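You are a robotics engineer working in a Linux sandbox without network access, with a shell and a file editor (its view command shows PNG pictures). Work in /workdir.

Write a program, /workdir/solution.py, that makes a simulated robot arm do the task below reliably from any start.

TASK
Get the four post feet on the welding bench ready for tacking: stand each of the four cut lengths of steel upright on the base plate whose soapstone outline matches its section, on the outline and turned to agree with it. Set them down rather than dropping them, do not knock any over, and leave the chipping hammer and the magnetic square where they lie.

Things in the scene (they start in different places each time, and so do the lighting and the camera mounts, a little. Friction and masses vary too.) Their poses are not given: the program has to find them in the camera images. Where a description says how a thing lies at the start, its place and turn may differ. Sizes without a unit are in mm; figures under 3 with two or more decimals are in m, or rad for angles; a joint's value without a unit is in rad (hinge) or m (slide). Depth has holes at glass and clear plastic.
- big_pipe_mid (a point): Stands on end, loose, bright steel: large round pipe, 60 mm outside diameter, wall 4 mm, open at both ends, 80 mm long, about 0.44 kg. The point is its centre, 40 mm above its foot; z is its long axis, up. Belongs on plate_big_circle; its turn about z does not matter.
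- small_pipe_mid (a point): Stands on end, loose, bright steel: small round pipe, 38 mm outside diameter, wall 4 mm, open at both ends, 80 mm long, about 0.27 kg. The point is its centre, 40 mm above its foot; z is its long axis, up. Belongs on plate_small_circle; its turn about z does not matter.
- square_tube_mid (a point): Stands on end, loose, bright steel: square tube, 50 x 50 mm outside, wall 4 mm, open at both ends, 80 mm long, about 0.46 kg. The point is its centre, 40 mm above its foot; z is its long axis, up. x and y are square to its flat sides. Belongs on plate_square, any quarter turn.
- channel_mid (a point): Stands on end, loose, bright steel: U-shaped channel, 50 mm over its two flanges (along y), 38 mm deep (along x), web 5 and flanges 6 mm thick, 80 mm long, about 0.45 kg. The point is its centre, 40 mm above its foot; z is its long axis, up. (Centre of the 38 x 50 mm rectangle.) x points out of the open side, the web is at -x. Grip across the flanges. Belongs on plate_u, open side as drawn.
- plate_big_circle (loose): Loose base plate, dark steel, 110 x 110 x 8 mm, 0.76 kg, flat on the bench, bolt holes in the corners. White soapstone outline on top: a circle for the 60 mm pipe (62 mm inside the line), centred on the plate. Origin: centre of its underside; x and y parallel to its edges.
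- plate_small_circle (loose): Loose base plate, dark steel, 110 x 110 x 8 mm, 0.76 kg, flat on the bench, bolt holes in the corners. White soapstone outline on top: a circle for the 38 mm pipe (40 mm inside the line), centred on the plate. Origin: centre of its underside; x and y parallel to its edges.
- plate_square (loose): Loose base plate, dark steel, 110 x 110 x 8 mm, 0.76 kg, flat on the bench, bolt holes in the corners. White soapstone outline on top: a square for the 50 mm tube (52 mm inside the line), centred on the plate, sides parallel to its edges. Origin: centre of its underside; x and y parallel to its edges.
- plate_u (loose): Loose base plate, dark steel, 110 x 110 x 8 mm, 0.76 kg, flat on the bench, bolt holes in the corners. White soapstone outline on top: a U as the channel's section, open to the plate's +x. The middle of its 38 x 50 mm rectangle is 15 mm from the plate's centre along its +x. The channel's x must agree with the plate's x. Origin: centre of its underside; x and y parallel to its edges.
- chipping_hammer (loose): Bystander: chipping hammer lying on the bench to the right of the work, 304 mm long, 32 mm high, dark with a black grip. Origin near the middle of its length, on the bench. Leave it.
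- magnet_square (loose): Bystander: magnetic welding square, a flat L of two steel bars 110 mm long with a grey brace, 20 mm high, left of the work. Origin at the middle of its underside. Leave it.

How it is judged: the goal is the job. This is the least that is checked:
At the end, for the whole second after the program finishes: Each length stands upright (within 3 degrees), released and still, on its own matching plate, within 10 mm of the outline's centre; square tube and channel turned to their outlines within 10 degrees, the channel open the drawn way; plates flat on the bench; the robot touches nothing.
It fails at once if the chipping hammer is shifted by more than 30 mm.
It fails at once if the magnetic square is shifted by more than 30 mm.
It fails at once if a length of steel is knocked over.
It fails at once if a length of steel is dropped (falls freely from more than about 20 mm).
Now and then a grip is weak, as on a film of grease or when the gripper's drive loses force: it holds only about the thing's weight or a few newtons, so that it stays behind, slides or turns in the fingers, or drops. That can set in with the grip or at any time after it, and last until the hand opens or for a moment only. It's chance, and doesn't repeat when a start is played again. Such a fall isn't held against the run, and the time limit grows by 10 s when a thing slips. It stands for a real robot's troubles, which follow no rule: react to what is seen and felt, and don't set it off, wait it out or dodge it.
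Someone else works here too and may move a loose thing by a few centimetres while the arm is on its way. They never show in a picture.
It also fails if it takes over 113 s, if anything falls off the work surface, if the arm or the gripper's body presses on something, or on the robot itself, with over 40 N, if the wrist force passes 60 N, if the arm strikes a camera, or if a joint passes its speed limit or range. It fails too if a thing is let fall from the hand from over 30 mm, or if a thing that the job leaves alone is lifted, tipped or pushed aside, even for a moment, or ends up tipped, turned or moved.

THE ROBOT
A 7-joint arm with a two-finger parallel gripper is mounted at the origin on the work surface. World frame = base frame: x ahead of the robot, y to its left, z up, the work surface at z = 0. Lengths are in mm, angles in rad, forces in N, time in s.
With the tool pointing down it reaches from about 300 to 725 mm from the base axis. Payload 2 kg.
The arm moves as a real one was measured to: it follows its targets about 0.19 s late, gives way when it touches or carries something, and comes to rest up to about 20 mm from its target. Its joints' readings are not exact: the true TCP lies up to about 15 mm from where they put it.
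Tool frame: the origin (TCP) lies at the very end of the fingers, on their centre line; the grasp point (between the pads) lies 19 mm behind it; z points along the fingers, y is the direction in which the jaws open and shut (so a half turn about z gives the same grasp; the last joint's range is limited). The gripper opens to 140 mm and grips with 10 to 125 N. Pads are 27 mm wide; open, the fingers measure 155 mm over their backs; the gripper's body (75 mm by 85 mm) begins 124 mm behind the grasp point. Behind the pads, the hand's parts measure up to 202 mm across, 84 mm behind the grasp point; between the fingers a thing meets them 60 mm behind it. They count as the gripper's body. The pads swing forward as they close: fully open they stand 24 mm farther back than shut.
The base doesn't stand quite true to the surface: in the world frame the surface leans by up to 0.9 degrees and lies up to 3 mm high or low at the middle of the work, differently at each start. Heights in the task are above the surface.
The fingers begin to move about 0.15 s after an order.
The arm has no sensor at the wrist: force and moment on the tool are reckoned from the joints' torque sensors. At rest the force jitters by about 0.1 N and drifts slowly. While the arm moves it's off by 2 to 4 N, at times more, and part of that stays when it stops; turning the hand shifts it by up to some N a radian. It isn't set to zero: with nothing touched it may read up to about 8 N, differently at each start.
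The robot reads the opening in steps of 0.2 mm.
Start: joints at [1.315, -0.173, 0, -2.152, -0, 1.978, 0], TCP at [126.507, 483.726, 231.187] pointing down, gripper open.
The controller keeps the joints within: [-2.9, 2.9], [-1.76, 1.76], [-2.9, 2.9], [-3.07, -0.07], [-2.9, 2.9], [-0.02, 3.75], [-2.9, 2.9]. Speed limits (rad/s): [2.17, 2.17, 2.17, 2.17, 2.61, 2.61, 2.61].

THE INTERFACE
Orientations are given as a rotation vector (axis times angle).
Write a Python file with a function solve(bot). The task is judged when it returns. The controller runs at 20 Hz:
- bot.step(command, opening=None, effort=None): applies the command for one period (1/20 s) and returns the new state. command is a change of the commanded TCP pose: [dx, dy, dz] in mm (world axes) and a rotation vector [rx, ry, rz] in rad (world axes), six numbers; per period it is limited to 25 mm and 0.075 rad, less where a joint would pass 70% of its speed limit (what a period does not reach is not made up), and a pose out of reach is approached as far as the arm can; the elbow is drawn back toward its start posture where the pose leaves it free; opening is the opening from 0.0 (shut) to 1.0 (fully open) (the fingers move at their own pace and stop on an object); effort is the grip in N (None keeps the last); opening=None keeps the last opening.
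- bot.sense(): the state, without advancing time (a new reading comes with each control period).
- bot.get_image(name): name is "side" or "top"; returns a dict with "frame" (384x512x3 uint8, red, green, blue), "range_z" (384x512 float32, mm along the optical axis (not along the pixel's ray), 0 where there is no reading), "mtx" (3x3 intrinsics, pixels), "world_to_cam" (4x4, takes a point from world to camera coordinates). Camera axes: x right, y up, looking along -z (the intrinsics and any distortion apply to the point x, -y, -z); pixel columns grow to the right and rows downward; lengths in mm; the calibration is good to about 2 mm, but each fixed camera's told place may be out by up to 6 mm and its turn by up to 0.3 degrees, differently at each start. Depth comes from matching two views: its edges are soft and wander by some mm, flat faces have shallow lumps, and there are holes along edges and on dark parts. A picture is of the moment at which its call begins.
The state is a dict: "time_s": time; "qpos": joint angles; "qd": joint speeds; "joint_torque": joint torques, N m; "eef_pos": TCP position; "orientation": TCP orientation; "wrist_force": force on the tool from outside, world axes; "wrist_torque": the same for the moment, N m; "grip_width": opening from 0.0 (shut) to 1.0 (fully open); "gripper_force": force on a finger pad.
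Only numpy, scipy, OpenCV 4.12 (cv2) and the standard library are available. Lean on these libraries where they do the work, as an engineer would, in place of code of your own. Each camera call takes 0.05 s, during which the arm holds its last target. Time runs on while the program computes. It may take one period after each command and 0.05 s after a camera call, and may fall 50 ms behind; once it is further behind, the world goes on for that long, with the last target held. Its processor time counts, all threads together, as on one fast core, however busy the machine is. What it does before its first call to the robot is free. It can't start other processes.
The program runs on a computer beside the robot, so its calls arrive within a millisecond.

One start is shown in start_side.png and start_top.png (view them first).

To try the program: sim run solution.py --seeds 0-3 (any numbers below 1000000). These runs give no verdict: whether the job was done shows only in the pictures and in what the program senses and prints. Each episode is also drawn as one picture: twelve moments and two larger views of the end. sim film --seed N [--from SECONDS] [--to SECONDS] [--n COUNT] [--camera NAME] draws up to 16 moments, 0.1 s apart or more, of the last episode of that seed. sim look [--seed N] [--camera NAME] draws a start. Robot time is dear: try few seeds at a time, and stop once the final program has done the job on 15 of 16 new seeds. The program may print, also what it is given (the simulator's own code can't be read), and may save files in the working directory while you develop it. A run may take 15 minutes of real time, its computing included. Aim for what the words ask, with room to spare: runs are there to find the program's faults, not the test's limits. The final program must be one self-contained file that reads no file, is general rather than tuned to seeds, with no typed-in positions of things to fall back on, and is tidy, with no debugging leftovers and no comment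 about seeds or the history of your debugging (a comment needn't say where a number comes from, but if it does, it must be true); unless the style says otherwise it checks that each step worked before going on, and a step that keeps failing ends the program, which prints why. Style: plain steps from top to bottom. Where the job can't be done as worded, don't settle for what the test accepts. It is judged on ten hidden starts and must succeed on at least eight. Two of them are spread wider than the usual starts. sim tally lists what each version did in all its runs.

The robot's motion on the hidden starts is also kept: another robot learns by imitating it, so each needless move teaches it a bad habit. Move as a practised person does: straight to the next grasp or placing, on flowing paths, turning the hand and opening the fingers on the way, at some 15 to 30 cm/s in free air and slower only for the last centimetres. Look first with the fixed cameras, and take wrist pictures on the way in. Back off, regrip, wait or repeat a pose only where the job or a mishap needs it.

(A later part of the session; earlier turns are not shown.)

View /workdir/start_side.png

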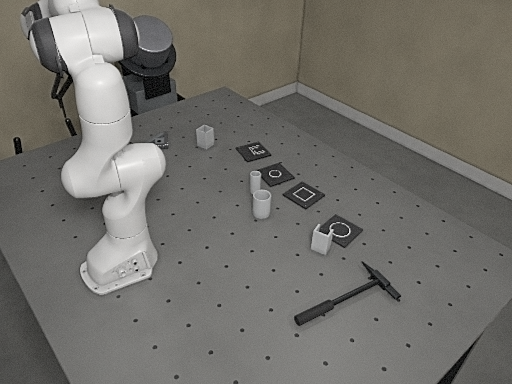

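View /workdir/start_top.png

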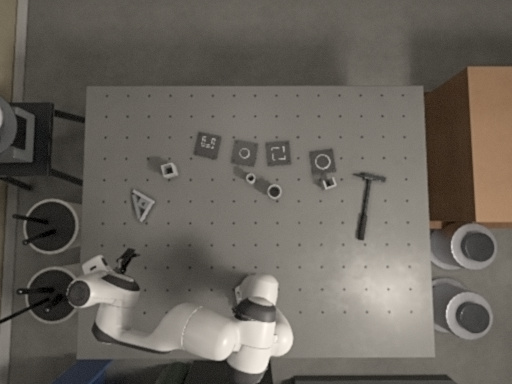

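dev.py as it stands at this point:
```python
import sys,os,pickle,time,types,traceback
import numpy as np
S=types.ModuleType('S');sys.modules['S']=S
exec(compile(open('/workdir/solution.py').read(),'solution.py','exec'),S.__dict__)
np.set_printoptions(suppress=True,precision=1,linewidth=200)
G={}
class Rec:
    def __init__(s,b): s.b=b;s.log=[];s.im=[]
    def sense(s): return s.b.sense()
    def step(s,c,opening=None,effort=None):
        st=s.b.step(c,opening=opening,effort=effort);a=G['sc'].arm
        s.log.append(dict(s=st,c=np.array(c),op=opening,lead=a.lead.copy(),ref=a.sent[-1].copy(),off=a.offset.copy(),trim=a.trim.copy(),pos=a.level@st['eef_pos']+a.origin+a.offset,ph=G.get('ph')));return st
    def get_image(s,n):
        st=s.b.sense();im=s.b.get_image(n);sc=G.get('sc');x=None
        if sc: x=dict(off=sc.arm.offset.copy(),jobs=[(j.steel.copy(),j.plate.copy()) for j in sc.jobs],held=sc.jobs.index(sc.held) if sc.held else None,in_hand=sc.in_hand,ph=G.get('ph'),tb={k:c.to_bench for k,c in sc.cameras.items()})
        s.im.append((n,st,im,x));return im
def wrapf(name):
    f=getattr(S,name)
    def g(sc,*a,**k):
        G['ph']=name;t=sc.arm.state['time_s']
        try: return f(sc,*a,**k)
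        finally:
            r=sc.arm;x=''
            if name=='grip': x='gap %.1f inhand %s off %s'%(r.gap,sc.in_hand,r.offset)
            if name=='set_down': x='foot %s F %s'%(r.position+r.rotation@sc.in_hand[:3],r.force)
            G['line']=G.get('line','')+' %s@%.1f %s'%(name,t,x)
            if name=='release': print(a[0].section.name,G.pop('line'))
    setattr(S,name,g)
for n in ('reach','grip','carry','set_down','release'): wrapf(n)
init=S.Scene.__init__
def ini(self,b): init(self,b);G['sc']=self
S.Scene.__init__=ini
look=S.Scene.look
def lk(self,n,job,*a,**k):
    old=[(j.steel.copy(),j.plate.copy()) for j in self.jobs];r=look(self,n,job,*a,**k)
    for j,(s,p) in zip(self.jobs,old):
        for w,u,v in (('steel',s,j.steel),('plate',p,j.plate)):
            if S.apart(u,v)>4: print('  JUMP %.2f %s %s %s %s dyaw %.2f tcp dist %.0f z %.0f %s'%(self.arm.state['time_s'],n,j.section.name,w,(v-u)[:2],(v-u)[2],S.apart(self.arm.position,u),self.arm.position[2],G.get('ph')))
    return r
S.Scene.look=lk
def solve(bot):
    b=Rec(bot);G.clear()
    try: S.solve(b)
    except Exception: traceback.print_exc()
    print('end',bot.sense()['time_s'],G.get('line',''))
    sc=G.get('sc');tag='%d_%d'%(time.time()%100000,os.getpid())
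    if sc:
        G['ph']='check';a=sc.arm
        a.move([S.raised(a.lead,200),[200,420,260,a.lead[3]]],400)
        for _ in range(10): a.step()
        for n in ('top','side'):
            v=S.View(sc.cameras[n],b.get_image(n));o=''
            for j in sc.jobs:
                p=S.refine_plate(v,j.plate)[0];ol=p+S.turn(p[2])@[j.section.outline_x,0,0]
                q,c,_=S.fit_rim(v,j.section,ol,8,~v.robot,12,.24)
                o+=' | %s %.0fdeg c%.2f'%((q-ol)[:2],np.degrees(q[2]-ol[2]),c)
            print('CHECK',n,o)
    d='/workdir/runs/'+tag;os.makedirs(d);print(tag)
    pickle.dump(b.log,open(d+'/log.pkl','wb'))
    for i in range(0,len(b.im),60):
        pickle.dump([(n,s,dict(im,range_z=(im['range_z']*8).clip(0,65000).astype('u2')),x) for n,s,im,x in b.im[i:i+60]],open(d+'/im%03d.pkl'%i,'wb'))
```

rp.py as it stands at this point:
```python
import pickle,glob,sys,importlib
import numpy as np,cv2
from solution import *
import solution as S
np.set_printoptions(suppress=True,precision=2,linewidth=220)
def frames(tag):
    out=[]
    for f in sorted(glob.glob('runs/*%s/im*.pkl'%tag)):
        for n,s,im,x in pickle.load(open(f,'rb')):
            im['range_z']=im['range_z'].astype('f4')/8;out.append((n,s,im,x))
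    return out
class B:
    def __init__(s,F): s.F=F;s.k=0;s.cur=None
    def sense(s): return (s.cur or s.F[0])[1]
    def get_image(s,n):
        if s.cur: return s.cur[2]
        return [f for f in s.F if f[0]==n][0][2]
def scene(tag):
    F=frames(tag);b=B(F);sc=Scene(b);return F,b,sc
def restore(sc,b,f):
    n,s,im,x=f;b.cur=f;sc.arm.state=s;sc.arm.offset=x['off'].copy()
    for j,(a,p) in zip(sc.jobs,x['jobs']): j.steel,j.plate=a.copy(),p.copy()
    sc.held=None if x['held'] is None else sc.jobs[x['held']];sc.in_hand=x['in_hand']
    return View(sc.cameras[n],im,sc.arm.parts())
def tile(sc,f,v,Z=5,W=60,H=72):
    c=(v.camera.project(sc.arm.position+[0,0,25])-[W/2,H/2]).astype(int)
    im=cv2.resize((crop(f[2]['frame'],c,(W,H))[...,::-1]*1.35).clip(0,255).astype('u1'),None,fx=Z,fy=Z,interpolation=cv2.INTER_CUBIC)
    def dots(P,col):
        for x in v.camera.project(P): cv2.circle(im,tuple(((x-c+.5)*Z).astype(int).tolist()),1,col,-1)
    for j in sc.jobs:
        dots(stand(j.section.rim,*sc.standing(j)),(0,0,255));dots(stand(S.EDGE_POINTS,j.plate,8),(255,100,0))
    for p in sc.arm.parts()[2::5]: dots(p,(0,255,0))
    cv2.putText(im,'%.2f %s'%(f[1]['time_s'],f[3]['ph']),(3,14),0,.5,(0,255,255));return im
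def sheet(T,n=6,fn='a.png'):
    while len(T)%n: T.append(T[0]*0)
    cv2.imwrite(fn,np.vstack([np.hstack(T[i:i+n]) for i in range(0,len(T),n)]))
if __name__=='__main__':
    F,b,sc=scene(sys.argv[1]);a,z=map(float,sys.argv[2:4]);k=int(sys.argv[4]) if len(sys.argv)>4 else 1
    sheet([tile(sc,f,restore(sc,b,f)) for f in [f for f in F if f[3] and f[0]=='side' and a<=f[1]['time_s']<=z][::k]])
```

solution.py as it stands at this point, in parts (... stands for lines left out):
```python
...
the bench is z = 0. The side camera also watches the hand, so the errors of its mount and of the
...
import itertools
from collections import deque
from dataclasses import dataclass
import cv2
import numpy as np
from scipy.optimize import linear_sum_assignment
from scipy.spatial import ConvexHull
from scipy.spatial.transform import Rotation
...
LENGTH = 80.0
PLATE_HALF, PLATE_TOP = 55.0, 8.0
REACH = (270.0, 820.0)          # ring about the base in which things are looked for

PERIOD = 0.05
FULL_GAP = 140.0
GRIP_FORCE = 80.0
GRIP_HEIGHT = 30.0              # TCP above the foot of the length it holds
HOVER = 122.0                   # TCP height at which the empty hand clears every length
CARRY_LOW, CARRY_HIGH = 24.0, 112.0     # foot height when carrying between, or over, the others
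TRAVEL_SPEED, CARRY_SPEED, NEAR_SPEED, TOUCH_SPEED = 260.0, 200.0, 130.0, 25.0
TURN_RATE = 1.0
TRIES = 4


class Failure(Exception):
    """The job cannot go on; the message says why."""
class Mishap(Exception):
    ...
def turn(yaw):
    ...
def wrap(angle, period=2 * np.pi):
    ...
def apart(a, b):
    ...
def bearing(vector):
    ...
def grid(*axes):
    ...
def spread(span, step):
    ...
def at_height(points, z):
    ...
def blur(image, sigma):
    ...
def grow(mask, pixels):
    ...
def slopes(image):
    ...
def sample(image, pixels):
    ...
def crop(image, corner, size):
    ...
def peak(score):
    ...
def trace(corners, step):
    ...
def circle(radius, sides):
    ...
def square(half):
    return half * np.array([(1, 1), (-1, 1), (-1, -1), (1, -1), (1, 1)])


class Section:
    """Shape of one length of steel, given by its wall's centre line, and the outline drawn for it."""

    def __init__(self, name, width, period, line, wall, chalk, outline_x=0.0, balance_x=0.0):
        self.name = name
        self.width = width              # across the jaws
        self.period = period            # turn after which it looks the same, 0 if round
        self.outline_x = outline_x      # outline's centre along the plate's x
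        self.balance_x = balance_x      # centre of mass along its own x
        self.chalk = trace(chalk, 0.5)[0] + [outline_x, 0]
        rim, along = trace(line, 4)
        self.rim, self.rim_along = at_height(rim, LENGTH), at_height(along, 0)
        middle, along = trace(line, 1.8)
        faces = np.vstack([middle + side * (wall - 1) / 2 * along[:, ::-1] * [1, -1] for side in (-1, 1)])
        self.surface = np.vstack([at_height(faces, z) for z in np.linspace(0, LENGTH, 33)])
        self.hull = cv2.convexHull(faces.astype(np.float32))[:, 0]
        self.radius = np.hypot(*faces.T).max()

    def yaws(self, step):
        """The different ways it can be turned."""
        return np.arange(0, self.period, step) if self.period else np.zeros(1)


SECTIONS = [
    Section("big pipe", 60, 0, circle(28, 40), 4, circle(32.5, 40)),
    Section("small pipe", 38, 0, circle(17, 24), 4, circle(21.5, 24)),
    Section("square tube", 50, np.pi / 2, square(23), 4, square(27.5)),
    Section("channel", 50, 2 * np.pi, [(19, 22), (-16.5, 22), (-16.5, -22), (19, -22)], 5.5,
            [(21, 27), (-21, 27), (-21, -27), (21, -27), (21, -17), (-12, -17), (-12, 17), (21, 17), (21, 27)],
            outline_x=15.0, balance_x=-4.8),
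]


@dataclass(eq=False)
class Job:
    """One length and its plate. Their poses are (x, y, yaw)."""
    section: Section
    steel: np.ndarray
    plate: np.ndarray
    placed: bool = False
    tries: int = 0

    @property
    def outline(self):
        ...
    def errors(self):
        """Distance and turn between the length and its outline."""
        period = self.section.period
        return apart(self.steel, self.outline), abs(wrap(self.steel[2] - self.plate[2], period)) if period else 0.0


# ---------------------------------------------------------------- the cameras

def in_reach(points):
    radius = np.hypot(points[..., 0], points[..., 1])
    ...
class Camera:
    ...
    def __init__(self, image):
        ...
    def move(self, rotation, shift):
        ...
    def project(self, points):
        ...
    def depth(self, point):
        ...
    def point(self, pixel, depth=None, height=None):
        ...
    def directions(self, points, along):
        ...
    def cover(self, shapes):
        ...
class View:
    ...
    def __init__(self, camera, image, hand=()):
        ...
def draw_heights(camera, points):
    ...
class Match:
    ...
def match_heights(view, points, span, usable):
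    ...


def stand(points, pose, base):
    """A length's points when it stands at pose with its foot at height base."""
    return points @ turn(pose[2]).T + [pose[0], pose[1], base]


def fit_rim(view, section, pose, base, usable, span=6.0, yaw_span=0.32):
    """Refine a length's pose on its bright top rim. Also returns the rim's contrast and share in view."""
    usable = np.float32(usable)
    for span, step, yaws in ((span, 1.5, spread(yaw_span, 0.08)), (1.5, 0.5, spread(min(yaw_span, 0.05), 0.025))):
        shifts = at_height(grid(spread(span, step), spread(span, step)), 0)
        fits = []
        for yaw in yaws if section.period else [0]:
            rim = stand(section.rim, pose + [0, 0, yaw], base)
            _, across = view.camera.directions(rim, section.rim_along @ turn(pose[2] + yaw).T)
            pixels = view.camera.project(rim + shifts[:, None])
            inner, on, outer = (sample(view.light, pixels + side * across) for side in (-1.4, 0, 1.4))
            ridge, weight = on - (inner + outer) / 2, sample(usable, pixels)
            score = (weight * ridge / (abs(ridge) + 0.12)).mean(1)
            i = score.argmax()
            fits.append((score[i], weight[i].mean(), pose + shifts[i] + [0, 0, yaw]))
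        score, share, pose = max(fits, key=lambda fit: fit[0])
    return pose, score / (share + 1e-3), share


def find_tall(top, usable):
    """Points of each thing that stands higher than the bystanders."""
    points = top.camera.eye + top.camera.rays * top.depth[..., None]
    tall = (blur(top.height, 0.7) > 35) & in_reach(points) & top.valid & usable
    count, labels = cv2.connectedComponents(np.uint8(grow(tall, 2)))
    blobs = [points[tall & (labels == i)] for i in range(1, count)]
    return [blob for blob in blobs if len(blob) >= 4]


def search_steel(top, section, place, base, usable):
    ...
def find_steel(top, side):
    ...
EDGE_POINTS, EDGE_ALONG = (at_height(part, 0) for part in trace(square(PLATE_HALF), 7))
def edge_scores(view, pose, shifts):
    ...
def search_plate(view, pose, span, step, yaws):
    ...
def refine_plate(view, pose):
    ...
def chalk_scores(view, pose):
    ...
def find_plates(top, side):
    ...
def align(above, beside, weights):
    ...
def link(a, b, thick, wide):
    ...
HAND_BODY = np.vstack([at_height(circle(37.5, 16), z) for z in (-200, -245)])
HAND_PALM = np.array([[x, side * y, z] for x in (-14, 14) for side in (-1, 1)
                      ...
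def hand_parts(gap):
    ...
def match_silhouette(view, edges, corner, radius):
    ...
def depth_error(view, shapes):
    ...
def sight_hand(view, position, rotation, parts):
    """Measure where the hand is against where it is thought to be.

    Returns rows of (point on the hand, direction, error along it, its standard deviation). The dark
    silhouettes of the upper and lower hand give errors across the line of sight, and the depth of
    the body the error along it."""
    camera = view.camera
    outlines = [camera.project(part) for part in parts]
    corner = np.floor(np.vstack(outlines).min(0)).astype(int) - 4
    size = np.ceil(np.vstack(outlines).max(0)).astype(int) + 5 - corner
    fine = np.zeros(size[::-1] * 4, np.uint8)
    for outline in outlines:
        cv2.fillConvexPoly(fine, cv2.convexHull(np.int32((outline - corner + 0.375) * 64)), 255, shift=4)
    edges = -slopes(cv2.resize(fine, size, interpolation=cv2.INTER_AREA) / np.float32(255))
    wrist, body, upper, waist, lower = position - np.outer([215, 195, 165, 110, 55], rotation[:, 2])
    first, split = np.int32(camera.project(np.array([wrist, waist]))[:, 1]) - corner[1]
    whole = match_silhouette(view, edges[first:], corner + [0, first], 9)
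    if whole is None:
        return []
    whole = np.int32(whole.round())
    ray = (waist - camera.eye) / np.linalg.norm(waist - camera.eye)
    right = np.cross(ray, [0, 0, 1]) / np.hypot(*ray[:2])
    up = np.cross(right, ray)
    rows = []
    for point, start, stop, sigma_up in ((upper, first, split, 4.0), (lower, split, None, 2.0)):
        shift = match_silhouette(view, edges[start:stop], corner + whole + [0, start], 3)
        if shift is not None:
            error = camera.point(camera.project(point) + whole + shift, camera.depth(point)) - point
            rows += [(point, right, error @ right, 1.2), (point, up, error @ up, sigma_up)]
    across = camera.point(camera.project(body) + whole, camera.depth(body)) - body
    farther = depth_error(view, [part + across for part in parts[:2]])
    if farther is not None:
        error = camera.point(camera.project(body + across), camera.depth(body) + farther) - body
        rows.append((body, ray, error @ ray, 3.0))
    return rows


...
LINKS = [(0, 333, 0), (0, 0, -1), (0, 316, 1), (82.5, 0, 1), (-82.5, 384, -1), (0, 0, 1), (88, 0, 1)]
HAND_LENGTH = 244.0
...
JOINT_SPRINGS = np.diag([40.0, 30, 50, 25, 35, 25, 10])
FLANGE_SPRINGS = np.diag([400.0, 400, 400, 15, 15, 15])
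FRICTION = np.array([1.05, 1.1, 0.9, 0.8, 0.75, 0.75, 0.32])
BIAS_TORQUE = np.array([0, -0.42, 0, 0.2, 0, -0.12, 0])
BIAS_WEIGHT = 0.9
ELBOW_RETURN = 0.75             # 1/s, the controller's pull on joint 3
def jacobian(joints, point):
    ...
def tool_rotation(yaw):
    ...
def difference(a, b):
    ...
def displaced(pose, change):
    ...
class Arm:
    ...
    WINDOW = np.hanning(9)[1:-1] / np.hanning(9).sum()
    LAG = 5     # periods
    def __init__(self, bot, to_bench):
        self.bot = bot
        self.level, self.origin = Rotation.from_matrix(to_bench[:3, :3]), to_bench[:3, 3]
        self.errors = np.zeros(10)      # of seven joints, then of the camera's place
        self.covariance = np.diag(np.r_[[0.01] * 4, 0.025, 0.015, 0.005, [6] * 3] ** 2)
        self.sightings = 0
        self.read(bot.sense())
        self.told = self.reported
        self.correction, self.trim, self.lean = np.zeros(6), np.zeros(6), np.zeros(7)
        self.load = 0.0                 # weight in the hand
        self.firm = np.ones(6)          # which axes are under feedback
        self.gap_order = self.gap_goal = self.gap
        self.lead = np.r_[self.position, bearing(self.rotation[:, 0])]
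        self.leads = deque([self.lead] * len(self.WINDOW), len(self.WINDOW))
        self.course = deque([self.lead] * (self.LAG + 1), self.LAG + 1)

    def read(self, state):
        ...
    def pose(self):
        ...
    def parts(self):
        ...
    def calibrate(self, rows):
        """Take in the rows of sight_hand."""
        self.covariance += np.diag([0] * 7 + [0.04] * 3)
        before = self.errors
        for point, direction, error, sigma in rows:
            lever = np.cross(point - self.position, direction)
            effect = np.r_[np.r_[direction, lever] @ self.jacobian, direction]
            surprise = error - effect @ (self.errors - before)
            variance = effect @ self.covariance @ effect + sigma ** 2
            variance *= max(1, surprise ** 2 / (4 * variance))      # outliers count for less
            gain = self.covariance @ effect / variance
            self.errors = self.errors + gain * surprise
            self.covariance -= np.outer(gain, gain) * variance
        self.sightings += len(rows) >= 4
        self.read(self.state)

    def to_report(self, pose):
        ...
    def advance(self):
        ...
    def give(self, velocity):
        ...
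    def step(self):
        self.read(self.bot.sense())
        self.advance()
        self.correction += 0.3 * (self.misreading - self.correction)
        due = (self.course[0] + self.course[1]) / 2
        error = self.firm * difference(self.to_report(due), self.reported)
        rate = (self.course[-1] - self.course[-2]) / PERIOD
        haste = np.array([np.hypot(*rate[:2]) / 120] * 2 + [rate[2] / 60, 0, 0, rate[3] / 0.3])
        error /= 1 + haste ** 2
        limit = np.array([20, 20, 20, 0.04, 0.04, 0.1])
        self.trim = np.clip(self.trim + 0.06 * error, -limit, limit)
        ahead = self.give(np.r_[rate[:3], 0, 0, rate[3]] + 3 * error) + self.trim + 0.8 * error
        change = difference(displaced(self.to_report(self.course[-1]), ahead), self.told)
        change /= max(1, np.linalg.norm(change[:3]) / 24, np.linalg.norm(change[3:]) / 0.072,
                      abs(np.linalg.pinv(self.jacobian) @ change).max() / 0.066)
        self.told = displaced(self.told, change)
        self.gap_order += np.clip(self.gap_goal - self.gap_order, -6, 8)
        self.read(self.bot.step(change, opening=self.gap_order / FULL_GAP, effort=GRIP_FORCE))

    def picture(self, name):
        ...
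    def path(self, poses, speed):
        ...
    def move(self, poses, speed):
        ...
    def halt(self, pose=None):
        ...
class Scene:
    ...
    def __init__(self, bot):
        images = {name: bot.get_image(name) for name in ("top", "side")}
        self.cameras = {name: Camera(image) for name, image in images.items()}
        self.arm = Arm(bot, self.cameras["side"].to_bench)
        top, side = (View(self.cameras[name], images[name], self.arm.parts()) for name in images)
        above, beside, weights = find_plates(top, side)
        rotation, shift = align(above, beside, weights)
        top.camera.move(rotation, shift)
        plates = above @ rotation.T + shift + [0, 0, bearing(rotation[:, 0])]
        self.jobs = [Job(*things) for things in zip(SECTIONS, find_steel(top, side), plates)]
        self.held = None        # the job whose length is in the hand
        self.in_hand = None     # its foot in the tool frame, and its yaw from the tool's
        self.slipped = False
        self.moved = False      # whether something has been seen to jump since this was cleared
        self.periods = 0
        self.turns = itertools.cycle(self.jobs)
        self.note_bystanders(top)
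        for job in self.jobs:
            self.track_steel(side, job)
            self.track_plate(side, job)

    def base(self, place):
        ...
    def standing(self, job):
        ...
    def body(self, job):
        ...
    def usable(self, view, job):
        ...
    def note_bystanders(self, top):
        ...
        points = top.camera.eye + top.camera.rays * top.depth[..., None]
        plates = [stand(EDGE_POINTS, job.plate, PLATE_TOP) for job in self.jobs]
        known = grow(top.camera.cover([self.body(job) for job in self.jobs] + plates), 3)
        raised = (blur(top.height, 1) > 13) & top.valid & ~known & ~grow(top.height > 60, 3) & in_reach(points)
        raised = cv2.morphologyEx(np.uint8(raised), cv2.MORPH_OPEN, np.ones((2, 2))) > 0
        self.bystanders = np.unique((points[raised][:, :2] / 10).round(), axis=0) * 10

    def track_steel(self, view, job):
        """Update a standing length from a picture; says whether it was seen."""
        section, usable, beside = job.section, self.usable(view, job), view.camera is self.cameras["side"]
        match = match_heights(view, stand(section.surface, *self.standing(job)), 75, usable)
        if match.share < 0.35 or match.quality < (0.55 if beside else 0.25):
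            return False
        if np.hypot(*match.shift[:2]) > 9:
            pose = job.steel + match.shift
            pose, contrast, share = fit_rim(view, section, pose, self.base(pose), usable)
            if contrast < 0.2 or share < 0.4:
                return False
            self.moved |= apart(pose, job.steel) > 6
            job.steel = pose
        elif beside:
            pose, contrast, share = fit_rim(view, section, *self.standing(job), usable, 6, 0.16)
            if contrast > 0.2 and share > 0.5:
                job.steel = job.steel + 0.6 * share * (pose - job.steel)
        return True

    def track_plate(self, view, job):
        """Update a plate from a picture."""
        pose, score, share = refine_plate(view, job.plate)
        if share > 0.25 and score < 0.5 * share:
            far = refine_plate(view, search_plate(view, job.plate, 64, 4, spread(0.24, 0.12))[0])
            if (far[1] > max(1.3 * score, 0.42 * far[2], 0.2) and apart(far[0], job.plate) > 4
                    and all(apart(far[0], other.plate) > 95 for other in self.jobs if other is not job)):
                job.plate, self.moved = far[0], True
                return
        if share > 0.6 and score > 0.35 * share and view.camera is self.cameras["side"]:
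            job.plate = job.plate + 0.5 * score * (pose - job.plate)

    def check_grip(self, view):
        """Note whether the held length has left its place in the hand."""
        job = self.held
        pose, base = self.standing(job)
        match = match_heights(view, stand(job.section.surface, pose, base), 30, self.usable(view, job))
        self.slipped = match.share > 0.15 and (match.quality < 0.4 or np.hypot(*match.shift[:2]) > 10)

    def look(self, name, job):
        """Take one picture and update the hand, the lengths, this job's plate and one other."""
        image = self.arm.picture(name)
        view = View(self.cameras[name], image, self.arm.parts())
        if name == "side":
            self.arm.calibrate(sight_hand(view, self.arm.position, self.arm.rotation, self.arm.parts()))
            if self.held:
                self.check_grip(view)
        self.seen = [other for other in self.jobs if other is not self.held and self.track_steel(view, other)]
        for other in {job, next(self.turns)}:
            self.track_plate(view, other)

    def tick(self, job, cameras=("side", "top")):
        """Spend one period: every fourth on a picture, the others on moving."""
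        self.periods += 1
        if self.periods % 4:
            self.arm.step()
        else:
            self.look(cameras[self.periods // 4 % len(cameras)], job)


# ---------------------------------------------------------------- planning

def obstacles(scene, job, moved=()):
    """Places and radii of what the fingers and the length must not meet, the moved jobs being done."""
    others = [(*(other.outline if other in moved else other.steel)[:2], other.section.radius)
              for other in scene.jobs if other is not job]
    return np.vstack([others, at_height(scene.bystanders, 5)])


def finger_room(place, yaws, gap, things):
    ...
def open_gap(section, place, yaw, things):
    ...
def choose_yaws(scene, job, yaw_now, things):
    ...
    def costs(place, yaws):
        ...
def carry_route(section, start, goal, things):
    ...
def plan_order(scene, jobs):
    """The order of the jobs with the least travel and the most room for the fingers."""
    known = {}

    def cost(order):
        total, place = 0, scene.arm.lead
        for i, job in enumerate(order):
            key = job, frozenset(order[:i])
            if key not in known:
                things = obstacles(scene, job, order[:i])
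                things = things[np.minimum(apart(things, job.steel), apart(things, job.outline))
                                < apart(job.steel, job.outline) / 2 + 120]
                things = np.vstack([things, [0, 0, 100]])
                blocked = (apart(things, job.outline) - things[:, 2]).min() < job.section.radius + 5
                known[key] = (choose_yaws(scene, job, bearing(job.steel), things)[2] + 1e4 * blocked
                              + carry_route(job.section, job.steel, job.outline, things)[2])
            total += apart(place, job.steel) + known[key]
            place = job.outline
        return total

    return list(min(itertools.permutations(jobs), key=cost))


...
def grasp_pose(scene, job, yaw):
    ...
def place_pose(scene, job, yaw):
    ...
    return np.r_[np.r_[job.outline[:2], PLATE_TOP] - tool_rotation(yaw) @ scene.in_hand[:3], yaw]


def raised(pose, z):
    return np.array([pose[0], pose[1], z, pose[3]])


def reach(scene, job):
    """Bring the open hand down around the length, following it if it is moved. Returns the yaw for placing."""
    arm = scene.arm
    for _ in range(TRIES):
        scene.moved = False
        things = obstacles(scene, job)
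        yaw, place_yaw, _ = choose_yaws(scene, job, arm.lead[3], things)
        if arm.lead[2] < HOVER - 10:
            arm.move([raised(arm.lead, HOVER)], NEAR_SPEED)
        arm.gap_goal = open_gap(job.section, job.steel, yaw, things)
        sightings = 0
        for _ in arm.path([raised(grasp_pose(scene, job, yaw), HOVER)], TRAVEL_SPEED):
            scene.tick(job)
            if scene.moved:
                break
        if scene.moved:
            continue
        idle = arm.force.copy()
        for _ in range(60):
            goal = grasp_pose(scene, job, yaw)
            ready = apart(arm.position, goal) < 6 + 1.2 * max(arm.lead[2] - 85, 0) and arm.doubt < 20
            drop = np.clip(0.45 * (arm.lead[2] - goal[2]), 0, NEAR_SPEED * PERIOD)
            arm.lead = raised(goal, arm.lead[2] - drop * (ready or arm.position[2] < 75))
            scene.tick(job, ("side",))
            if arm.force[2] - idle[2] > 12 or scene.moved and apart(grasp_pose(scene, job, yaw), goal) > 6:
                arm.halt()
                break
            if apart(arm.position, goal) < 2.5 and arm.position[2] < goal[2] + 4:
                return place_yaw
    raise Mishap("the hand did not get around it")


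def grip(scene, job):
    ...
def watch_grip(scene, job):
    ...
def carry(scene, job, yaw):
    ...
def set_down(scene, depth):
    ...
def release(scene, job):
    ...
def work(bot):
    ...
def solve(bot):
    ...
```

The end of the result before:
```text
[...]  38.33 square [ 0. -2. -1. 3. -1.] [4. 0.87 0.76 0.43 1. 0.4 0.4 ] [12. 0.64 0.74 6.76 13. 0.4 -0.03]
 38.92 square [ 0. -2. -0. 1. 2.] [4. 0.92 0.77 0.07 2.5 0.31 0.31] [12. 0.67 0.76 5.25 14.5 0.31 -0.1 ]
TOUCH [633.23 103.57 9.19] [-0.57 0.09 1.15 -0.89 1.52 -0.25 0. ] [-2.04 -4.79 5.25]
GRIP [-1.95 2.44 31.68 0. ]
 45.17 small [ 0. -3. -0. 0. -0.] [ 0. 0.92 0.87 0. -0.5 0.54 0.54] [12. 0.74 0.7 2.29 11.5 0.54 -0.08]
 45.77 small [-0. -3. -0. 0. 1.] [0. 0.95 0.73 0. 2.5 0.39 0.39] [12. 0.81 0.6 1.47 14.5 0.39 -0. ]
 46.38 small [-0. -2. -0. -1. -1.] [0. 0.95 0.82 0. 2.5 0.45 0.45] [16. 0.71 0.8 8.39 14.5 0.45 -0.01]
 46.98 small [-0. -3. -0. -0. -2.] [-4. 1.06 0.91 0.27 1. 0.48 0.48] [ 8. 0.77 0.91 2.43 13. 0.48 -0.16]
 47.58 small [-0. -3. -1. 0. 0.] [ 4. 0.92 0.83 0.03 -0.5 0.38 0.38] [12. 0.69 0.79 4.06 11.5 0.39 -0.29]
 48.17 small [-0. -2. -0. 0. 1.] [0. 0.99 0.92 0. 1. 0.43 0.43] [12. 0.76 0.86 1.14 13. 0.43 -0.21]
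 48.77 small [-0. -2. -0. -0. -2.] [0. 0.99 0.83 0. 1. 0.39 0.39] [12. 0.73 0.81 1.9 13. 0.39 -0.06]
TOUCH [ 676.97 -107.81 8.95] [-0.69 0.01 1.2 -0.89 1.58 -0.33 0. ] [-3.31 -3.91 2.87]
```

```bash
cd /workdir; python3 - <<'E'
s=open('solution.py').read()
def rep(a,b):
    global s
    assert s.count(a)==1,a
    s=s.replace(a,b)
def between(a,b,new):
    global s
    i=s.index(a);j=s.index(b,i) if b else len(s);s=s[:i]+new+s[j:]
rep("        self.firm = np.ones(6)          # which axes are under feedback\n","");rep("self.firm * ","")
rep('''    for point, start, stop, sigma_up in ((upper, first, split, 4.0), (lower, split, None, 2.0)):''','''    for point, start, stop, sigmas in ((upper, first, split, [1.2]), (lower, split, None, [1.2, 2.0])):''')
rep('''[(point, right, error @ right, 1.2), (point, up, error @ up, sigma_up)]''','''[(point, axis, error @ axis, sigma) for axis, sigma in zip((right, up), sigmas)]''')
rep("len(rows) >= 4","len(rows) >= 3")
rep("name, width, period, line","name, weight, width, period, line");rep("        self.name = name\n","        self.name = name\n        self.weight = weight\n")
for n,w in (("big pipe",4.3),("small pipe",2.6),("square tube",4.5),("channel",4.4)): rep('Section("%s", '%n,'Section("%s", %s, '%(n,w))
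rep("    placed: bool = False\n    tries: int = 0\n","    tries: int = 0\n    seen: bool = True       # whether the length has been seen standing since it was last touched\n")
rep('''if period else 0.0
''','''if period else 0.0

    @property
    def done(self):
        distance, angle = self.errors
        return distance < 6 and angle < np.radians(6)
''')
between("def fit_rim(","def find_tall",'''def rim_scores(view, section, pose, base, shifts, usable):
    """For each shift of a length: the evidence for its bright top rim, and the share of it in view."""
    rim = stand(section.rim, pose, base)
    _, across = view.camera.directions(rim, section.rim_along @ turn(pose[2]).T)
    pixels = view.camera.project(rim + shifts[:, None])
    inner, on, outer = (sample(view.light, pixels + side * across) for side in (-1.4, 0, 1.4))
    ridge, weight = on - (inner + outer) / 4 - np.maximum(inner, outer) / 2, sample(usable, pixels)
    return (weight * ridge / (abs(ridge) + 0.12)).mean(1), weight.mean(1)


def fit_rim(view, section, pose, base, usable, span=6.0, yaw_span=0.32):
    """Refine a length's pose on its rim. Also returns the rim's contrast and its share in view."""
    usable = np.float32(usable)
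    for span, step, yaws in ((span, 1.5, spread(yaw_span, 0.08)), (1.5, 0.5, spread(0.05, 0.025))):
        shifts = at_height(grid(spread(span, step), spread(span, step)), 0)
        fits = []
        for yaw in yaws if section.period else [0]:
            score, share = rim_scores(view, section, pose + [0, 0, yaw], base, shifts, usable)
            i = score.argmax()
            fits.append((score[i], share[i], pose + shifts[i] + [0, 0, yaw]))
        score, share, pose = max(fits, key=lambda fit: fit[0])
    return pose, score / (share + 1e-3), share


''')
rep("        self.slipped = False\n","        self.slide = 0.0        # how far it was last seen to have slid down\n        self.slipped = self.lost = False\n")
between("    def track_steel(","    def track_plate",'''    def track_steel(self, view, job):
        """Update a standing length from a picture."""
        section, usable, beside = job.section, self.usable(view, job), view.camera is self.cameras["side"]
        match = match_heights(view, stand(section.surface, *self.standing(job)), 75, usable)
        if match.share < 0.35 or match.quality < (0.55 if beside else 0.25):
            return
        jump = np.hypot(*match.shift[:2])
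        pose = job.steel + match.shift * (jump > 7)
        if jump > 7 or beside or not job.seen:
            yaw_span = 0.16 if jump < 7 and job.seen else 0.4
            pose, contrast, share = fit_rim(view, section, pose, self.base(pose), ~grow(~usable, 1), 6, yaw_span)
            if contrast > 0.15 and share > (0.8 if apart(pose, job.steel) < 10 else 0.4):
                self.moved |= apart(pose, job.steel) > 8
                job.steel = pose if apart(pose, job.steel) > 8 or not job.seen else (job.steel + pose) / 2
                job.seen = True
            elif beside and jump > 15 and match.share > 0.5 and match.quality > 0.7:
                job.steel, self.moved = job.steel + match.shift, True

''')
between("    def check_grip(","    def tick",'''    def check_grip(self, view):
        """Note whether the held length has slid down the fingers or is gone."""
        camera, job, parts = view.camera, self.held, self.arm.parts()
        section, (pose, base) = job.section, self.standing(job)
        near = min(parts[2:7], parts[7:], key=lambda finger: camera.depth(finger[0].mean(0)))
        others = [self.body(other) for other in self.jobs if other is not job]
        usable = ~(grow(camera.cover(near + others), 1) | view.robot & ~camera.cover([self.body(job)]))
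        across = turn(bearing(pose - camera.eye))[:, 1]
        slides = np.arange(-4.5, 36, 1.5)
        shifts = np.array([aside * across - [0, 0, slide] for slide in slides for aside in spread(3, 1.5)])
        rim = rim_scores(view, section, pose, base, shifts, np.float32(usable))[0].reshape(len(slides), -1).max(1)
        slide = slides[rim.argmax()] * (rim.max() > 0.1 and rim[slides < 7].max() < 0.5 * rim.max())
        there, lower = (match_heights(view, stand(section.surface, pose, base - s), 3, usable) for s in (0, slide))
        self.slipped = slide > 9 and (self.slide > 9 or lower.gain > 1.03 * there.gain)
        self.lost = there.share > 0.15 and max(there.quality, lower.quality) < 0.45
        self.slide = slide

    def look(self, name, job):
        """Take one picture and update the hand, the lengths, this job's plate and one other."""
        arm = self.arm
        image = arm.picture(name)
        view = View(self.cameras[name], image, arm.parts())
        if name == "side":
            arm.calibrate(sight_hand(view, arm.position, arm.rotation, arm.parts()))
            if self.held:
                self.check_grip(view)
        for other in self.jobs:
            if other is not self.held:
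                self.track_steel(view, other)
        for other in {job, next(self.turns)}:
            self.track_plate(view, other)

''')
rep('cameras=("side", "top")','cameras=("side",)')
rep("    known = {}\n","    known = {}\n")
between("def reach(",None,'''def sink(arm, pose, floor, least=0.0):
    """Put the lead over the pose and one period lower, slowing as it nears the floor."""
    speed = np.clip(7 * (arm.lead[2] - floor), least, NEAR_SPEED)
    arm.lead = raised(pose, arm.lead[2] - speed * PERIOD)


def rise(scene, job):
    """Take the open hand straight up, clear of the lengths."""
    for _ in scene.arm.path([raised(scene.arm.lead, max(HOVER, scene.arm.lead[2]))], RISE_SPEED):
        scene.tick(job)


def approach(scene, job):
    """Take the hand above the length, turning and opening it on the way. Returns the yaws to use."""
    arm = scene.arm
    for _ in range(TRIES):
        scene.moved = False
        things = obstacles(scene, job)
        yaw, place_yaw, _ = choose_yaws(scene, job, arm.lead[3], things)
        arm.gap_goal = open_gap(job.section, job.steel, yaw, things)
        for _ in arm.path([raised(grasp_pose(scene, job, yaw), HOVER)], TRAVEL_SPEED):
            scene.tick(job, ("side", "top"))
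            if scene.moved:
                break
        else:
            return yaw, place_yaw
    raise Mishap("things keep moving")


def straddle(scene, job, yaw):
    """Lower the open fingers on either side of the length."""
    arm = scene.arm
    lifts = deque([arm.lift], 12)
    for _ in range(70):
        goal = grasp_pose(scene, job, yaw)
        clearance = arm.lead[2] - goal[2] + GRIP_HEIGHT - LENGTH + 20
        in_line = apart(arm.position, goal) < 6 + 2 * max(clearance, 0) and (arm.sightings >= 3 or clearance > 35)
        if in_line or arm.position[2] < LENGTH - 10:
            sink(arm, goal, goal[2])
        else:
            arm.lead = raised(goal, arm.lead[2])
        scene.tick(job)
        if arm.lift > np.median(lifts) + 10:
            arm.halt(arm.pose)
            raise Mishap("the fingers came down on something")
        if apart(grasp_pose(scene, job, yaw), goal) > 8 and arm.lead[2] < HOVER - 15:
            arm.halt()
            raise Mishap("it was moved")
        lifts.append(arm.lift)
        if apart(arm.position, goal) < 3 and arm.position[2] < goal[2] + 12:
            arm.lead = goal
            return
    raise Mishap("the hand did not get around it")


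def grip(scene, job):
    """Close the fingers and check that they hold the length's width."""
    arm = scene.arm
    arm.gap_goal = 0
    gaps = deque(maxlen=2)
    for _ in range(30):
        arm.step()
        gaps.append(arm.gap)
        if arm.state["gripper_force"] > 5:
            arm.gap_order = 0
        if np.ptp(gaps) < 0.5 and arm.gap_order < arm.gap - 30 or arm.gap < 20:
            break
    foot = arm.rotation.T @ (np.r_[job.steel[:2], scene.base(job.steel)] - arm.position) * [1, 0, 1]
    yaw = job.steel[2] - arm.pose[3]
    scene.in_hand = np.r_[foot, yaw - wrap(yaw, np.pi / 2)]
    scene.held, scene.slide, scene.slipped, scene.lost = job, 0.0, False, False
    job.seen = False
    if not -5 < arm.gap - job.section.width < 1.5:
        scene.lost = True
        raise Mishap(f"the fingers closed to {arm.gap:.0f} mm")


def watch_grip(scene, job):
    """Stop if the length is seen or felt to slip."""
    arm = scene.arm
    scene.lost |= arm.gap < job.section.width - 8
    if scene.lost or scene.slipped:
        arm.halt()
        raise Mishap("it fell from the fingers" if scene.lost else f"it slid {scene.slide:.0f} mm in the fingers")


def lift(scene, job):
    """Start the length upward and see that it comes along."""
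    arm = scene.arm
    arm.load = job.section.weight
    start, top = arm.position[2], scene.in_hand[2] + CARRY_LOW + scene.base(job.steel)
    for _ in range(30):
        arm.lead = raised(arm.lead, min(arm.lead[2] + LIFT_SPEED * PERIOD, top))
        arm.step()
        if arm.position[2] > start + 11:
            scene.look("side", job)
            scene.periods = 0
            scene.slipped |= scene.slide > 9
            return watch_grip(scene, job)
    raise Mishap("it does not come off the bench")


def carry(scene, job, yaw):
    """Take the length above its outline, changing course if something is moved."""
    arm = scene.arm
    for _ in range(TRIES):
        scene.moved = False
        goal = place_pose(scene, job, yaw)
        points, height, _ = carry_route(job.section, arm.lead, goal, obstacles(scene, job))
        route = np.c_[at_height(points, height + scene.in_hand[2]), np.linspace(arm.lead[3], goal[3], len(points))]
        for _ in arm.path(route, CARRY_SPEED):
            scene.tick(job)
            watch_grip(scene, job)
            if scene.moved:
                break
        else:
            return
    raise Mishap("things keep moving")


def touched(arm, lifts, weight):
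    """Whether something has taken the weight in the hand; lifts are the force readings so far."""
    lifts.append(arm.lift)
    sinking = -(arm.jacobian @ arm.state["qd"])[2]
    return len(lifts) > 3 and arm.lift > np.median(lifts[-12:-2]) + 0.7 * weight + 0.5 and sinking < 12


def set_down(scene, job, yaw):
    """Lower the length onto its outline until the plate takes its weight."""
    arm, lifts = scene.arm, []
    for _ in range(100):
        goal = place_pose(scene, job, yaw)
        above = arm.lead[2] - goal[2]
        in_line = apart(arm.position, goal) < 2.5 + 4 * max(above - 3, 0) and abs(arm.pose[3] - goal[3]) < 0.04 + 0.04 * max(above, 0)
        if in_line or above < 0:
            sink(arm, goal, goal[2] + 10, TOUCH_SPEED)
        else:
            arm.lead = raised(goal, arm.lead[2])
        if above > -2:
            scene.tick(job)
        else:
            arm.step()
        watch_grip(scene, job)
        if apart(place_pose(scene, job, yaw), goal) > 8:
            arm.lead = raised(arm.lead, max(arm.lead[2], CARRY_LOW + scene.in_hand[2]))
            carry(scene, job, yaw)
        if touched(arm, lifts, job.section.weight) and apart(arm.position, goal) < 10:
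            arm.halt(arm.pose)
            if arm.position[2] > goal[2] + 16:
                raise Mishap("it came down on something")
            return
        if arm.position[2] < goal[2] - 6:
            break
    arm.halt()
    raise Mishap("the plate did not take its weight")


def flat_spot(scene, job, place):
    """The nearest free place where the length stands wholly on the bench or wholly on a plate."""
    radius = job.section.radius + 3
    spots = place[:2] + grid(spread(120, 5), spread(120, 5))
    things = obstacles(scene, job)
    bad = (apart(spots[:, None], things) - things[:, 2]).min(1) < radius + 25
    for other in scene.jobs:
        outside = abs((spots - other.plate[:2]) @ turn(other.plate[2])[:2, :2]).max(1) - PLATE_HALF
        bad |= abs(outside) < radius
    return spots[np.argmin(apart(spots, place) + 1e3 * bad)]


def put_back(scene, job):
    """Stand a slipping length on the nearest flat place."""
    arm, lifts = scene.arm, []
    scene.in_hand = scene.in_hand + [0, 0, scene.slide, 0]
    pose, foot = scene.standing(job)
    if foot > PLATE_TOP + 2:
        spot = flat_spot(scene, job, pose)
        arm.move([arm.lead + [*(spot - pose[:2]), 0, 0]], NEAR_SPEED)
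        pose = spot
    floor = scene.base(pose) + GRIP_HEIGHT
    for _ in range(60):
        sink(arm, arm.lead, floor + scene.slide + 10, 1.6 * TOUCH_SPEED)
        arm.step()
        if touched(arm, lifts, job.section.weight) or arm.position[2] < floor:
            break
    arm.halt(arm.pose)


def release(scene, job):
    """Open the fingers where they are."""
    arm = scene.arm
    job.steel, _ = scene.standing(job)
    scene.held, arm.load = None, 0.0
    arm.gap_order = arm.gap
    arm.gap_goal = open_gap(job.section, job.steel, arm.lead[3], obstacles(scene, job))
    for _ in range(30):
        arm.step()
        if arm.gap > job.section.width + 3 and arm.state["gripper_force"] < 1:
            return
    raise Failure("the fingers do not open")


def find_again(scene, job):
    """Make sure of a length that has left the hand."""
    for _ in range(16):
        scene.tick(job)
        if job.seen:
            return
    raise Failure(f"the {job.section.name} is not to be seen standing")


def place(scene, job):
    """One try at moving a length to its plate; the hand ends up open and clear."""
    try:
        grasp_yaw, place_yaw = approach(scene, job)
        straddle(scene, job, grasp_yaw)
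        grip(scene, job)
        lift(scene, job)
        carry(scene, job, place_yaw)
        set_down(scene, job, place_yaw)
        release(scene, job)
        rise(scene, job)
    except Mishap as mishap:
        print(f"{job.section.name}: {mishap}, at {scene.arm.state['time_s']:.1f} s")
        if scene.held and not scene.lost:
            put_back(scene, job)
        if scene.held:
            release(scene, job)
        rise(scene, job)
        find_again(scene, job)


def solve(bot):
    try:
        scene = Scene(bot)
        queue = plan_order(scene, scene.jobs)
        while queue:
            job = queue[0]
            job.tries += 1
            if job.tries > TRIES:
                raise Failure(f"the {job.section.name} is not on its outline after {TRIES} tries")
            place(scene, job)
            queue = [other for other in queue if not other.done]
            if not queue:
                for _ in range(12):
                    scene.tick(job)
                queue = [other for other in scene.jobs if not other.done]
        for job in scene.jobs:
            distance, angle = job.errors
            print(f"{job.section.name}: {distance:.1f} mm and {np.degrees(angle):.1f} degrees from its outline")
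    except Failure as failure:
        print("Stopped:", failure)
''')
rep("TRAVEL_SPEED, CARRY_SPEED, NEAR_SPEED, TOUCH_SPEED = 260.0, 200.0, 130.0, 25.0","TRAVEL_SPEED, CARRY_SPEED, RISE_SPEED = 260.0, 200.0, 190.0\nNEAR_SPEED, LIFT_SPEED, TOUCH_SPEED = 150.0, 60.0, 28.0")
open('solution.py','w').write(s)
s=open('dev.py').read()
rep("off=a.offset.copy(),trim=a.trim.copy(),pos=a.level@st['eef_pos']+a.origin+a.offset,ph","off=a.misreading[:3].copy(),trim=a.trim.copy(),pos=a.level.apply(st['eef_pos']+a.misreading[:3])+a.origin,ph");rep("a.sent[-1]","a.course[0]")
rep("off=sc.arm.offset.copy(),jobs","err=sc.arm.errors.copy(),seen=[j.seen for j in sc.jobs],jobs")
rep("'gap %.1f inhand %s off %s'%(r.gap,sc.in_hand,r.offset)","'gap %.1f inh %s'%(r.gap,sc.in_hand[[0,2]])")
rep("'foot %s F %s'%(r.position+r.rotation@sc.in_hand[:3],r.force)","'foot %s'%(r.position+r.rotation@sc.in_hand[:3]-[*a[0].outline[:2],0])")
rep("('reach','grip','carry','set_down','release')","('approach','straddle','grip','lift','carry','set_down','put_back','release','rise','find_again')")
rep("' %s@%.1f %s'%(name,t,x)","' %s@%.1f %s'%(name[:4],t,x)");rep("if name=='release'","if name=='rise'")
rep("print('end',bot.sense()['time_s'],G.get('line',''))","print('end',bot.sense()['time_s'],G.get('line',''),np.degrees(G['sc'].arm.errors[:7]) if 'sc' in G else '','minforce',min([e['s']['gripper_force'] for e in b.log if e['ph'] in('lift','carry','set_down')]+[99]))")
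rep("a.move([S.raised(a.lead,200),[200,420,260,a.lead[3]]],400)","a.move([S.raised(a.lead,160),[250,470,200,a.lead[3]]],380)")
open('dev.py','w').write(s)
s=open('rp.py').read()
rep("sc.arm.state=s;sc.arm.offset=x['off'].copy()","sc.arm.errors=x['err'].copy();sc.arm.read(s);sc.arm.lead=np.r_[sc.arm.position,bearing(sc.arm.rotation[:,0])]")
open('rp.py','w').write(s)
E
mkdir old; mv runs/* old/; sim run dev.py --seeds 0-3
```

```text
seed 0: ran (32.35 s, 0.5 s of it while the program computed)
  peaks (forces smoothed over 0.04 s; joint_speed as a share of its limit): {'wrist_N': 8.08, 'joint_speed': 0.48}
  printed:
    channel  appr@0.1  stra@2.8  grip@3.7 gap 48.6 inh [ 5.  29.6] lift@4.2  carr@4.8  set_@6.0 foot [ 3.2 -0.8  7.8] rele@7.1  rise@7.3 
    big pipe  appr@7.7  stra@8.4  grip@9.5 gap 57.6 inh [ 1.7 28.8] lift@10.0  carr@10.6  set_@12.5 foot [ 1.  -1.2  8.5] rele@13.7  rise@13.9 
    square tube  appr@14.3  stra@14.9  grip@15.9 gap 48.4 inh [ 3.9 34.1] lift@16.4  carr@17.1  set_@19.0 foot [ 0.7 -0.6  8.8] rele@20.1  rise@20.3 
    small pipe  appr@20.7  stra@22.3  grip@23.2 gap 36.6 inh [-1.2 30.5] lift@23.7  carr@24.3  set_@25.9 foot [-0.2  0.5  7.9] rele@27.0  rise@27.2 
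    big pipe: 3.0 mm and 0.0 degrees from its outline
    small pipe: 1.9 mm and 0.0 degrees from its outline
    square tube: 2.1 mm and 0.6 degrees from its outline
    channel: 1.5 mm and 2.6 degrees from its outline
    end 28.2667  [-0.2  0.2  0.8 -0.5  1.1 -1.  -0. ] minforce 78.36489626966795
    CHECK top  | [0. 2.] 0deg c0.68 | [-1.  2.] 0deg c0.65 | [-0.5 -1.5] 1deg c0.68 | [ 0.  -3.5] 5deg c0.61
    CHECK side  | [ 3. -1.] 0deg c0.77 | [0. 1.] 0deg c0.75 | [ 1. -2.] 0deg c0.72 | [ 2. -3.] 17deg c0.35
    14193_28131
seed 1: ran (34.86 s, 0.41 s of it while the program computed)
  peaks (forces smoothed over 0.04 s; joint_speed as a share of its limit): {'wrist_N': 10.14, 'joint_speed': 0.42}
  printed:
    channel  appr@0.1  stra@1.9  grip@3.1 gap 48.6 inh [ 1.8 32. ] lift@3.6  carr@4.2  set_@7.8 foot [ 0.3 -1.  10. ] rele@8.8  rise@9.0 
    big pipe  appr@9.4  stra@10.1  grip@11.2 gap 57.2 inh [ 0.5 32.4] lift@11.8  carr@12.4  set_@14.0 foot [0.6 0.6 8.5] rele@15.1  rise@15.3 
    square tube: it slid 18 mm in the fingers, at 18.7 s
    square tube  appr@15.7  stra@16.5  grip@17.7 gap 49.0 inh [-0.4 27.3] lift@18.2  put_@18.7  rele@19.0  rise@19.2 
      JUMP 19.93 side square tube steel [-4.  -0.5] dyaw 0.05 tcp dist 2 z 123 find_again
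    square tube  find@19.5  appr@19.9  stra@20.0  grip@20.9 gap 48.8 inh [-0.3 30. ] lift@21.4  carr@22.0  set_@23.4 foot [1.1 0.8 9.5] rele@24.4  rise@24.6 
    small pipe  appr@25.1  stra@25.6  grip@26.9 gap 35.7 inh [ 0.8 27.4] lift@27.4  carr@27.9  set_@28.7 foot [ 0.9 -0.5  8.3] rele@29.9  rise@30.1 
    big pipe: 1.6 mm and 0.0 degrees from its outline
    small pipe: 1.4 mm and 0.0 degrees from its outline
    square tube: 4.6 mm and 0.6 degrees from its outline
    channel: 3.1 mm and 3.5 degrees from its outline
    end 31.1833  [ 0.1  0.3  0.1 -0.3  1.  -0.6 -0. ] minforce 55.05747199058533
    CHECK top  | [-4.5 -1.5] 0deg c0.67 | [-4.5  1. ] 0deg c0.61 | [3.5 0. ] -5deg c0.63 | [2.5 2.5] 0deg c0.60
    CHECK side  | [-1.5 -2.5] 0deg c0.71 | [ 0. -1.] 0deg c0.76 | [2.5 2.5] 0deg c0.60 | [ 2.5 -0.5] -1deg c0.74
    14215_28138
seed 2: ran (29.3 s, 0.4 s of it while the program computed)
  peaks (forces smoothed over 0.04 s; joint_speed as a share of its limit): {'wrist_N': 6.16, 'joint_speed': 0.43}; upsets: ['big_pipe was moved 19 mm at 2.2 s']
  printed:
      JUMP 2.38 side big pipe steel [ 16.3 -10.8] dyaw 0.00 tcp dist 62 z 137 straddle
    big pipe: it was moved, at 2.4 s
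    big pipe  appr@0.1  stra@2.3  rise@2.4 
      JUMP 7.68 side big pipe steel [-0.5  4.5] dyaw 0.00 tcp dist 1 z 41 rise
    big pipe  find@2.5  appr@2.5  stra@2.7  grip@4.1 gap 56.5 inh [ 0.3 29.5] lift@4.6  carr@5.2  set_@6.0 foot [ 1.1 -0.3  9.5] rele@7.2  rise@7.4 
    small pipe  appr@7.8  stra@8.3  grip@9.6 gap 36.4 inh [ 1.9 31. ] lift@10.1  carr@10.7  set_@11.7 foot [-2.1  0.7  8.8] rele@12.7  rise@12.9 
    channel  appr@13.3  stra@14.1  grip@15.1 gap 48.8 inh [ 5.3 30. ] lift@15.6  carr@16.2  set_@17.2 foot [ 1.5  0.1 11.5] rele@18.3  rise@18.5 
    square tube  appr@18.9  stra@19.5  grip@20.5 gap 48.6 inh [ 1.4 31.2] lift@21.0  carr@21.6  set_@23.4 foot [ 2.6 -0.   8.2] rele@24.9  rise@25.1 
    big pipe: 5.7 mm and 0.0 degrees from its outline
    small pipe: 4.2 mm and 0.0 degrees from its outline
    square tube: 1.8 mm and 1.6 degrees from its outline
    channel: 3.2 mm and 0.4 degrees from its outline
    end 26.1333  [ 0.1 -0.1  0.3 -0.2  1.7 -0.3 -0. ] minforce 42.44615972042084
    CHECK top  | [-4.5  4. ] 0deg c0.74 | [-4.5  2.5] 0deg c0.77 | [ 1.  -0.5] 3deg c0.70 | [1.5 3.5] 3deg c0.65
    CHECK side  | [0.5 6.5] 0deg c0.68 | [-4.   2.5] 0deg c0.72 | [2.5 0.5] 0deg c0.70 | [ 3.5 -1. ] 1deg c0.77
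    14213_28136
seed 3: ran (33.14 s, 0.44 s of it while the program computed)
  peaks (forces smoothed over 0.04 s; joint_speed as a share of its limit): {'wrist_N': 10.74, 'joint_speed': 0.46}; upsets: ['big_pipe was moved 25 mm at 12.4 s']
  printed:
    channel  appr@0.1  stra@2.2  grip@3.1 gap 48.4 inh [ 4.2 29.7] lift@3.5  carr@4.1  set_@5.7 foot [-0.5  0.7  9.6] rele@7.0  rise@7.2 
      JUMP 8.07 side channel steel [ 4.5 -3. ] dyaw 0.06 tcp dist 7 z 123 approach
      JUMP 12.57 side big pipe steel [-12.6  21.1] dyaw 0.00 tcp dist 272 z 56 carry
    square tube  appr@7.7  stra@8.5  grip@9.8 gap 48.4 inh [ 1.6 32.1] lift@10.3  carr@11.0  set_@14.3 foot [-0.5 -0.5  9.1] rele@15.3  rise@15.5 
      JUMP 16.52 side square tube steel [5. 0.] dyaw -0.02 tcp dist 52 z 130 approach
    big pipe  appr@15.9  stra@16.9  grip@18.1 gap 58.5 inh [-0.5 29. ] lift@18.6  carr@19.2  set_@20.3 foot [ 1.6 -1.2  8.5] rele@21.6  rise@21.8 
    small pipe  appr@22.3  stra@22.8  grip@23.8 gap 36.6 inh [-0.6 30.3] lift@24.3  carr@24.9  set_@26.9 foot [-0.3 -0.4  7.2] rele@27.9  rise@28.1 
    big pipe: 2.9 mm and 0.0 degrees from its outline
    small pipe: 1.9 mm and 0.0 degrees from its outline
    square tube: 4.9 mm and 0.1 degrees from its outline
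    channel: 5.5 mm and 0.1 degrees from its outline
    end 29.1667  [ 0.3  0.2  0.  -0.2  1.1 -0.6 -0. ] minforce 78.32080566249715
    CHECK top  | [-1. -3.] 0deg c0.74 | [ 2.5 -1. ] 0deg c0.70 | [2.5 5. ] 1deg c0.59 | [ 1.5 -7. ] -1deg c0.70
    CHECK side  | [ 2.5 -2. ] 0deg c0.78 | [ 1.  -0.5] 0deg c0.80 | [ 4.5 -1.5] 0deg c0.78 | [ 4.5 -3.5] 0deg c0.70
    14195_28137
seed 0 drawn, picture: /workdir/pics/film_12_0.png
seed 1 drawn, picture: /workdir/pics/film_12_1.png
seed 2 drawn, picture: /workdir/pics/film_12_2.png
seed 3 drawn, picture: /workdir/pics/film_12_3.png
4 run
```

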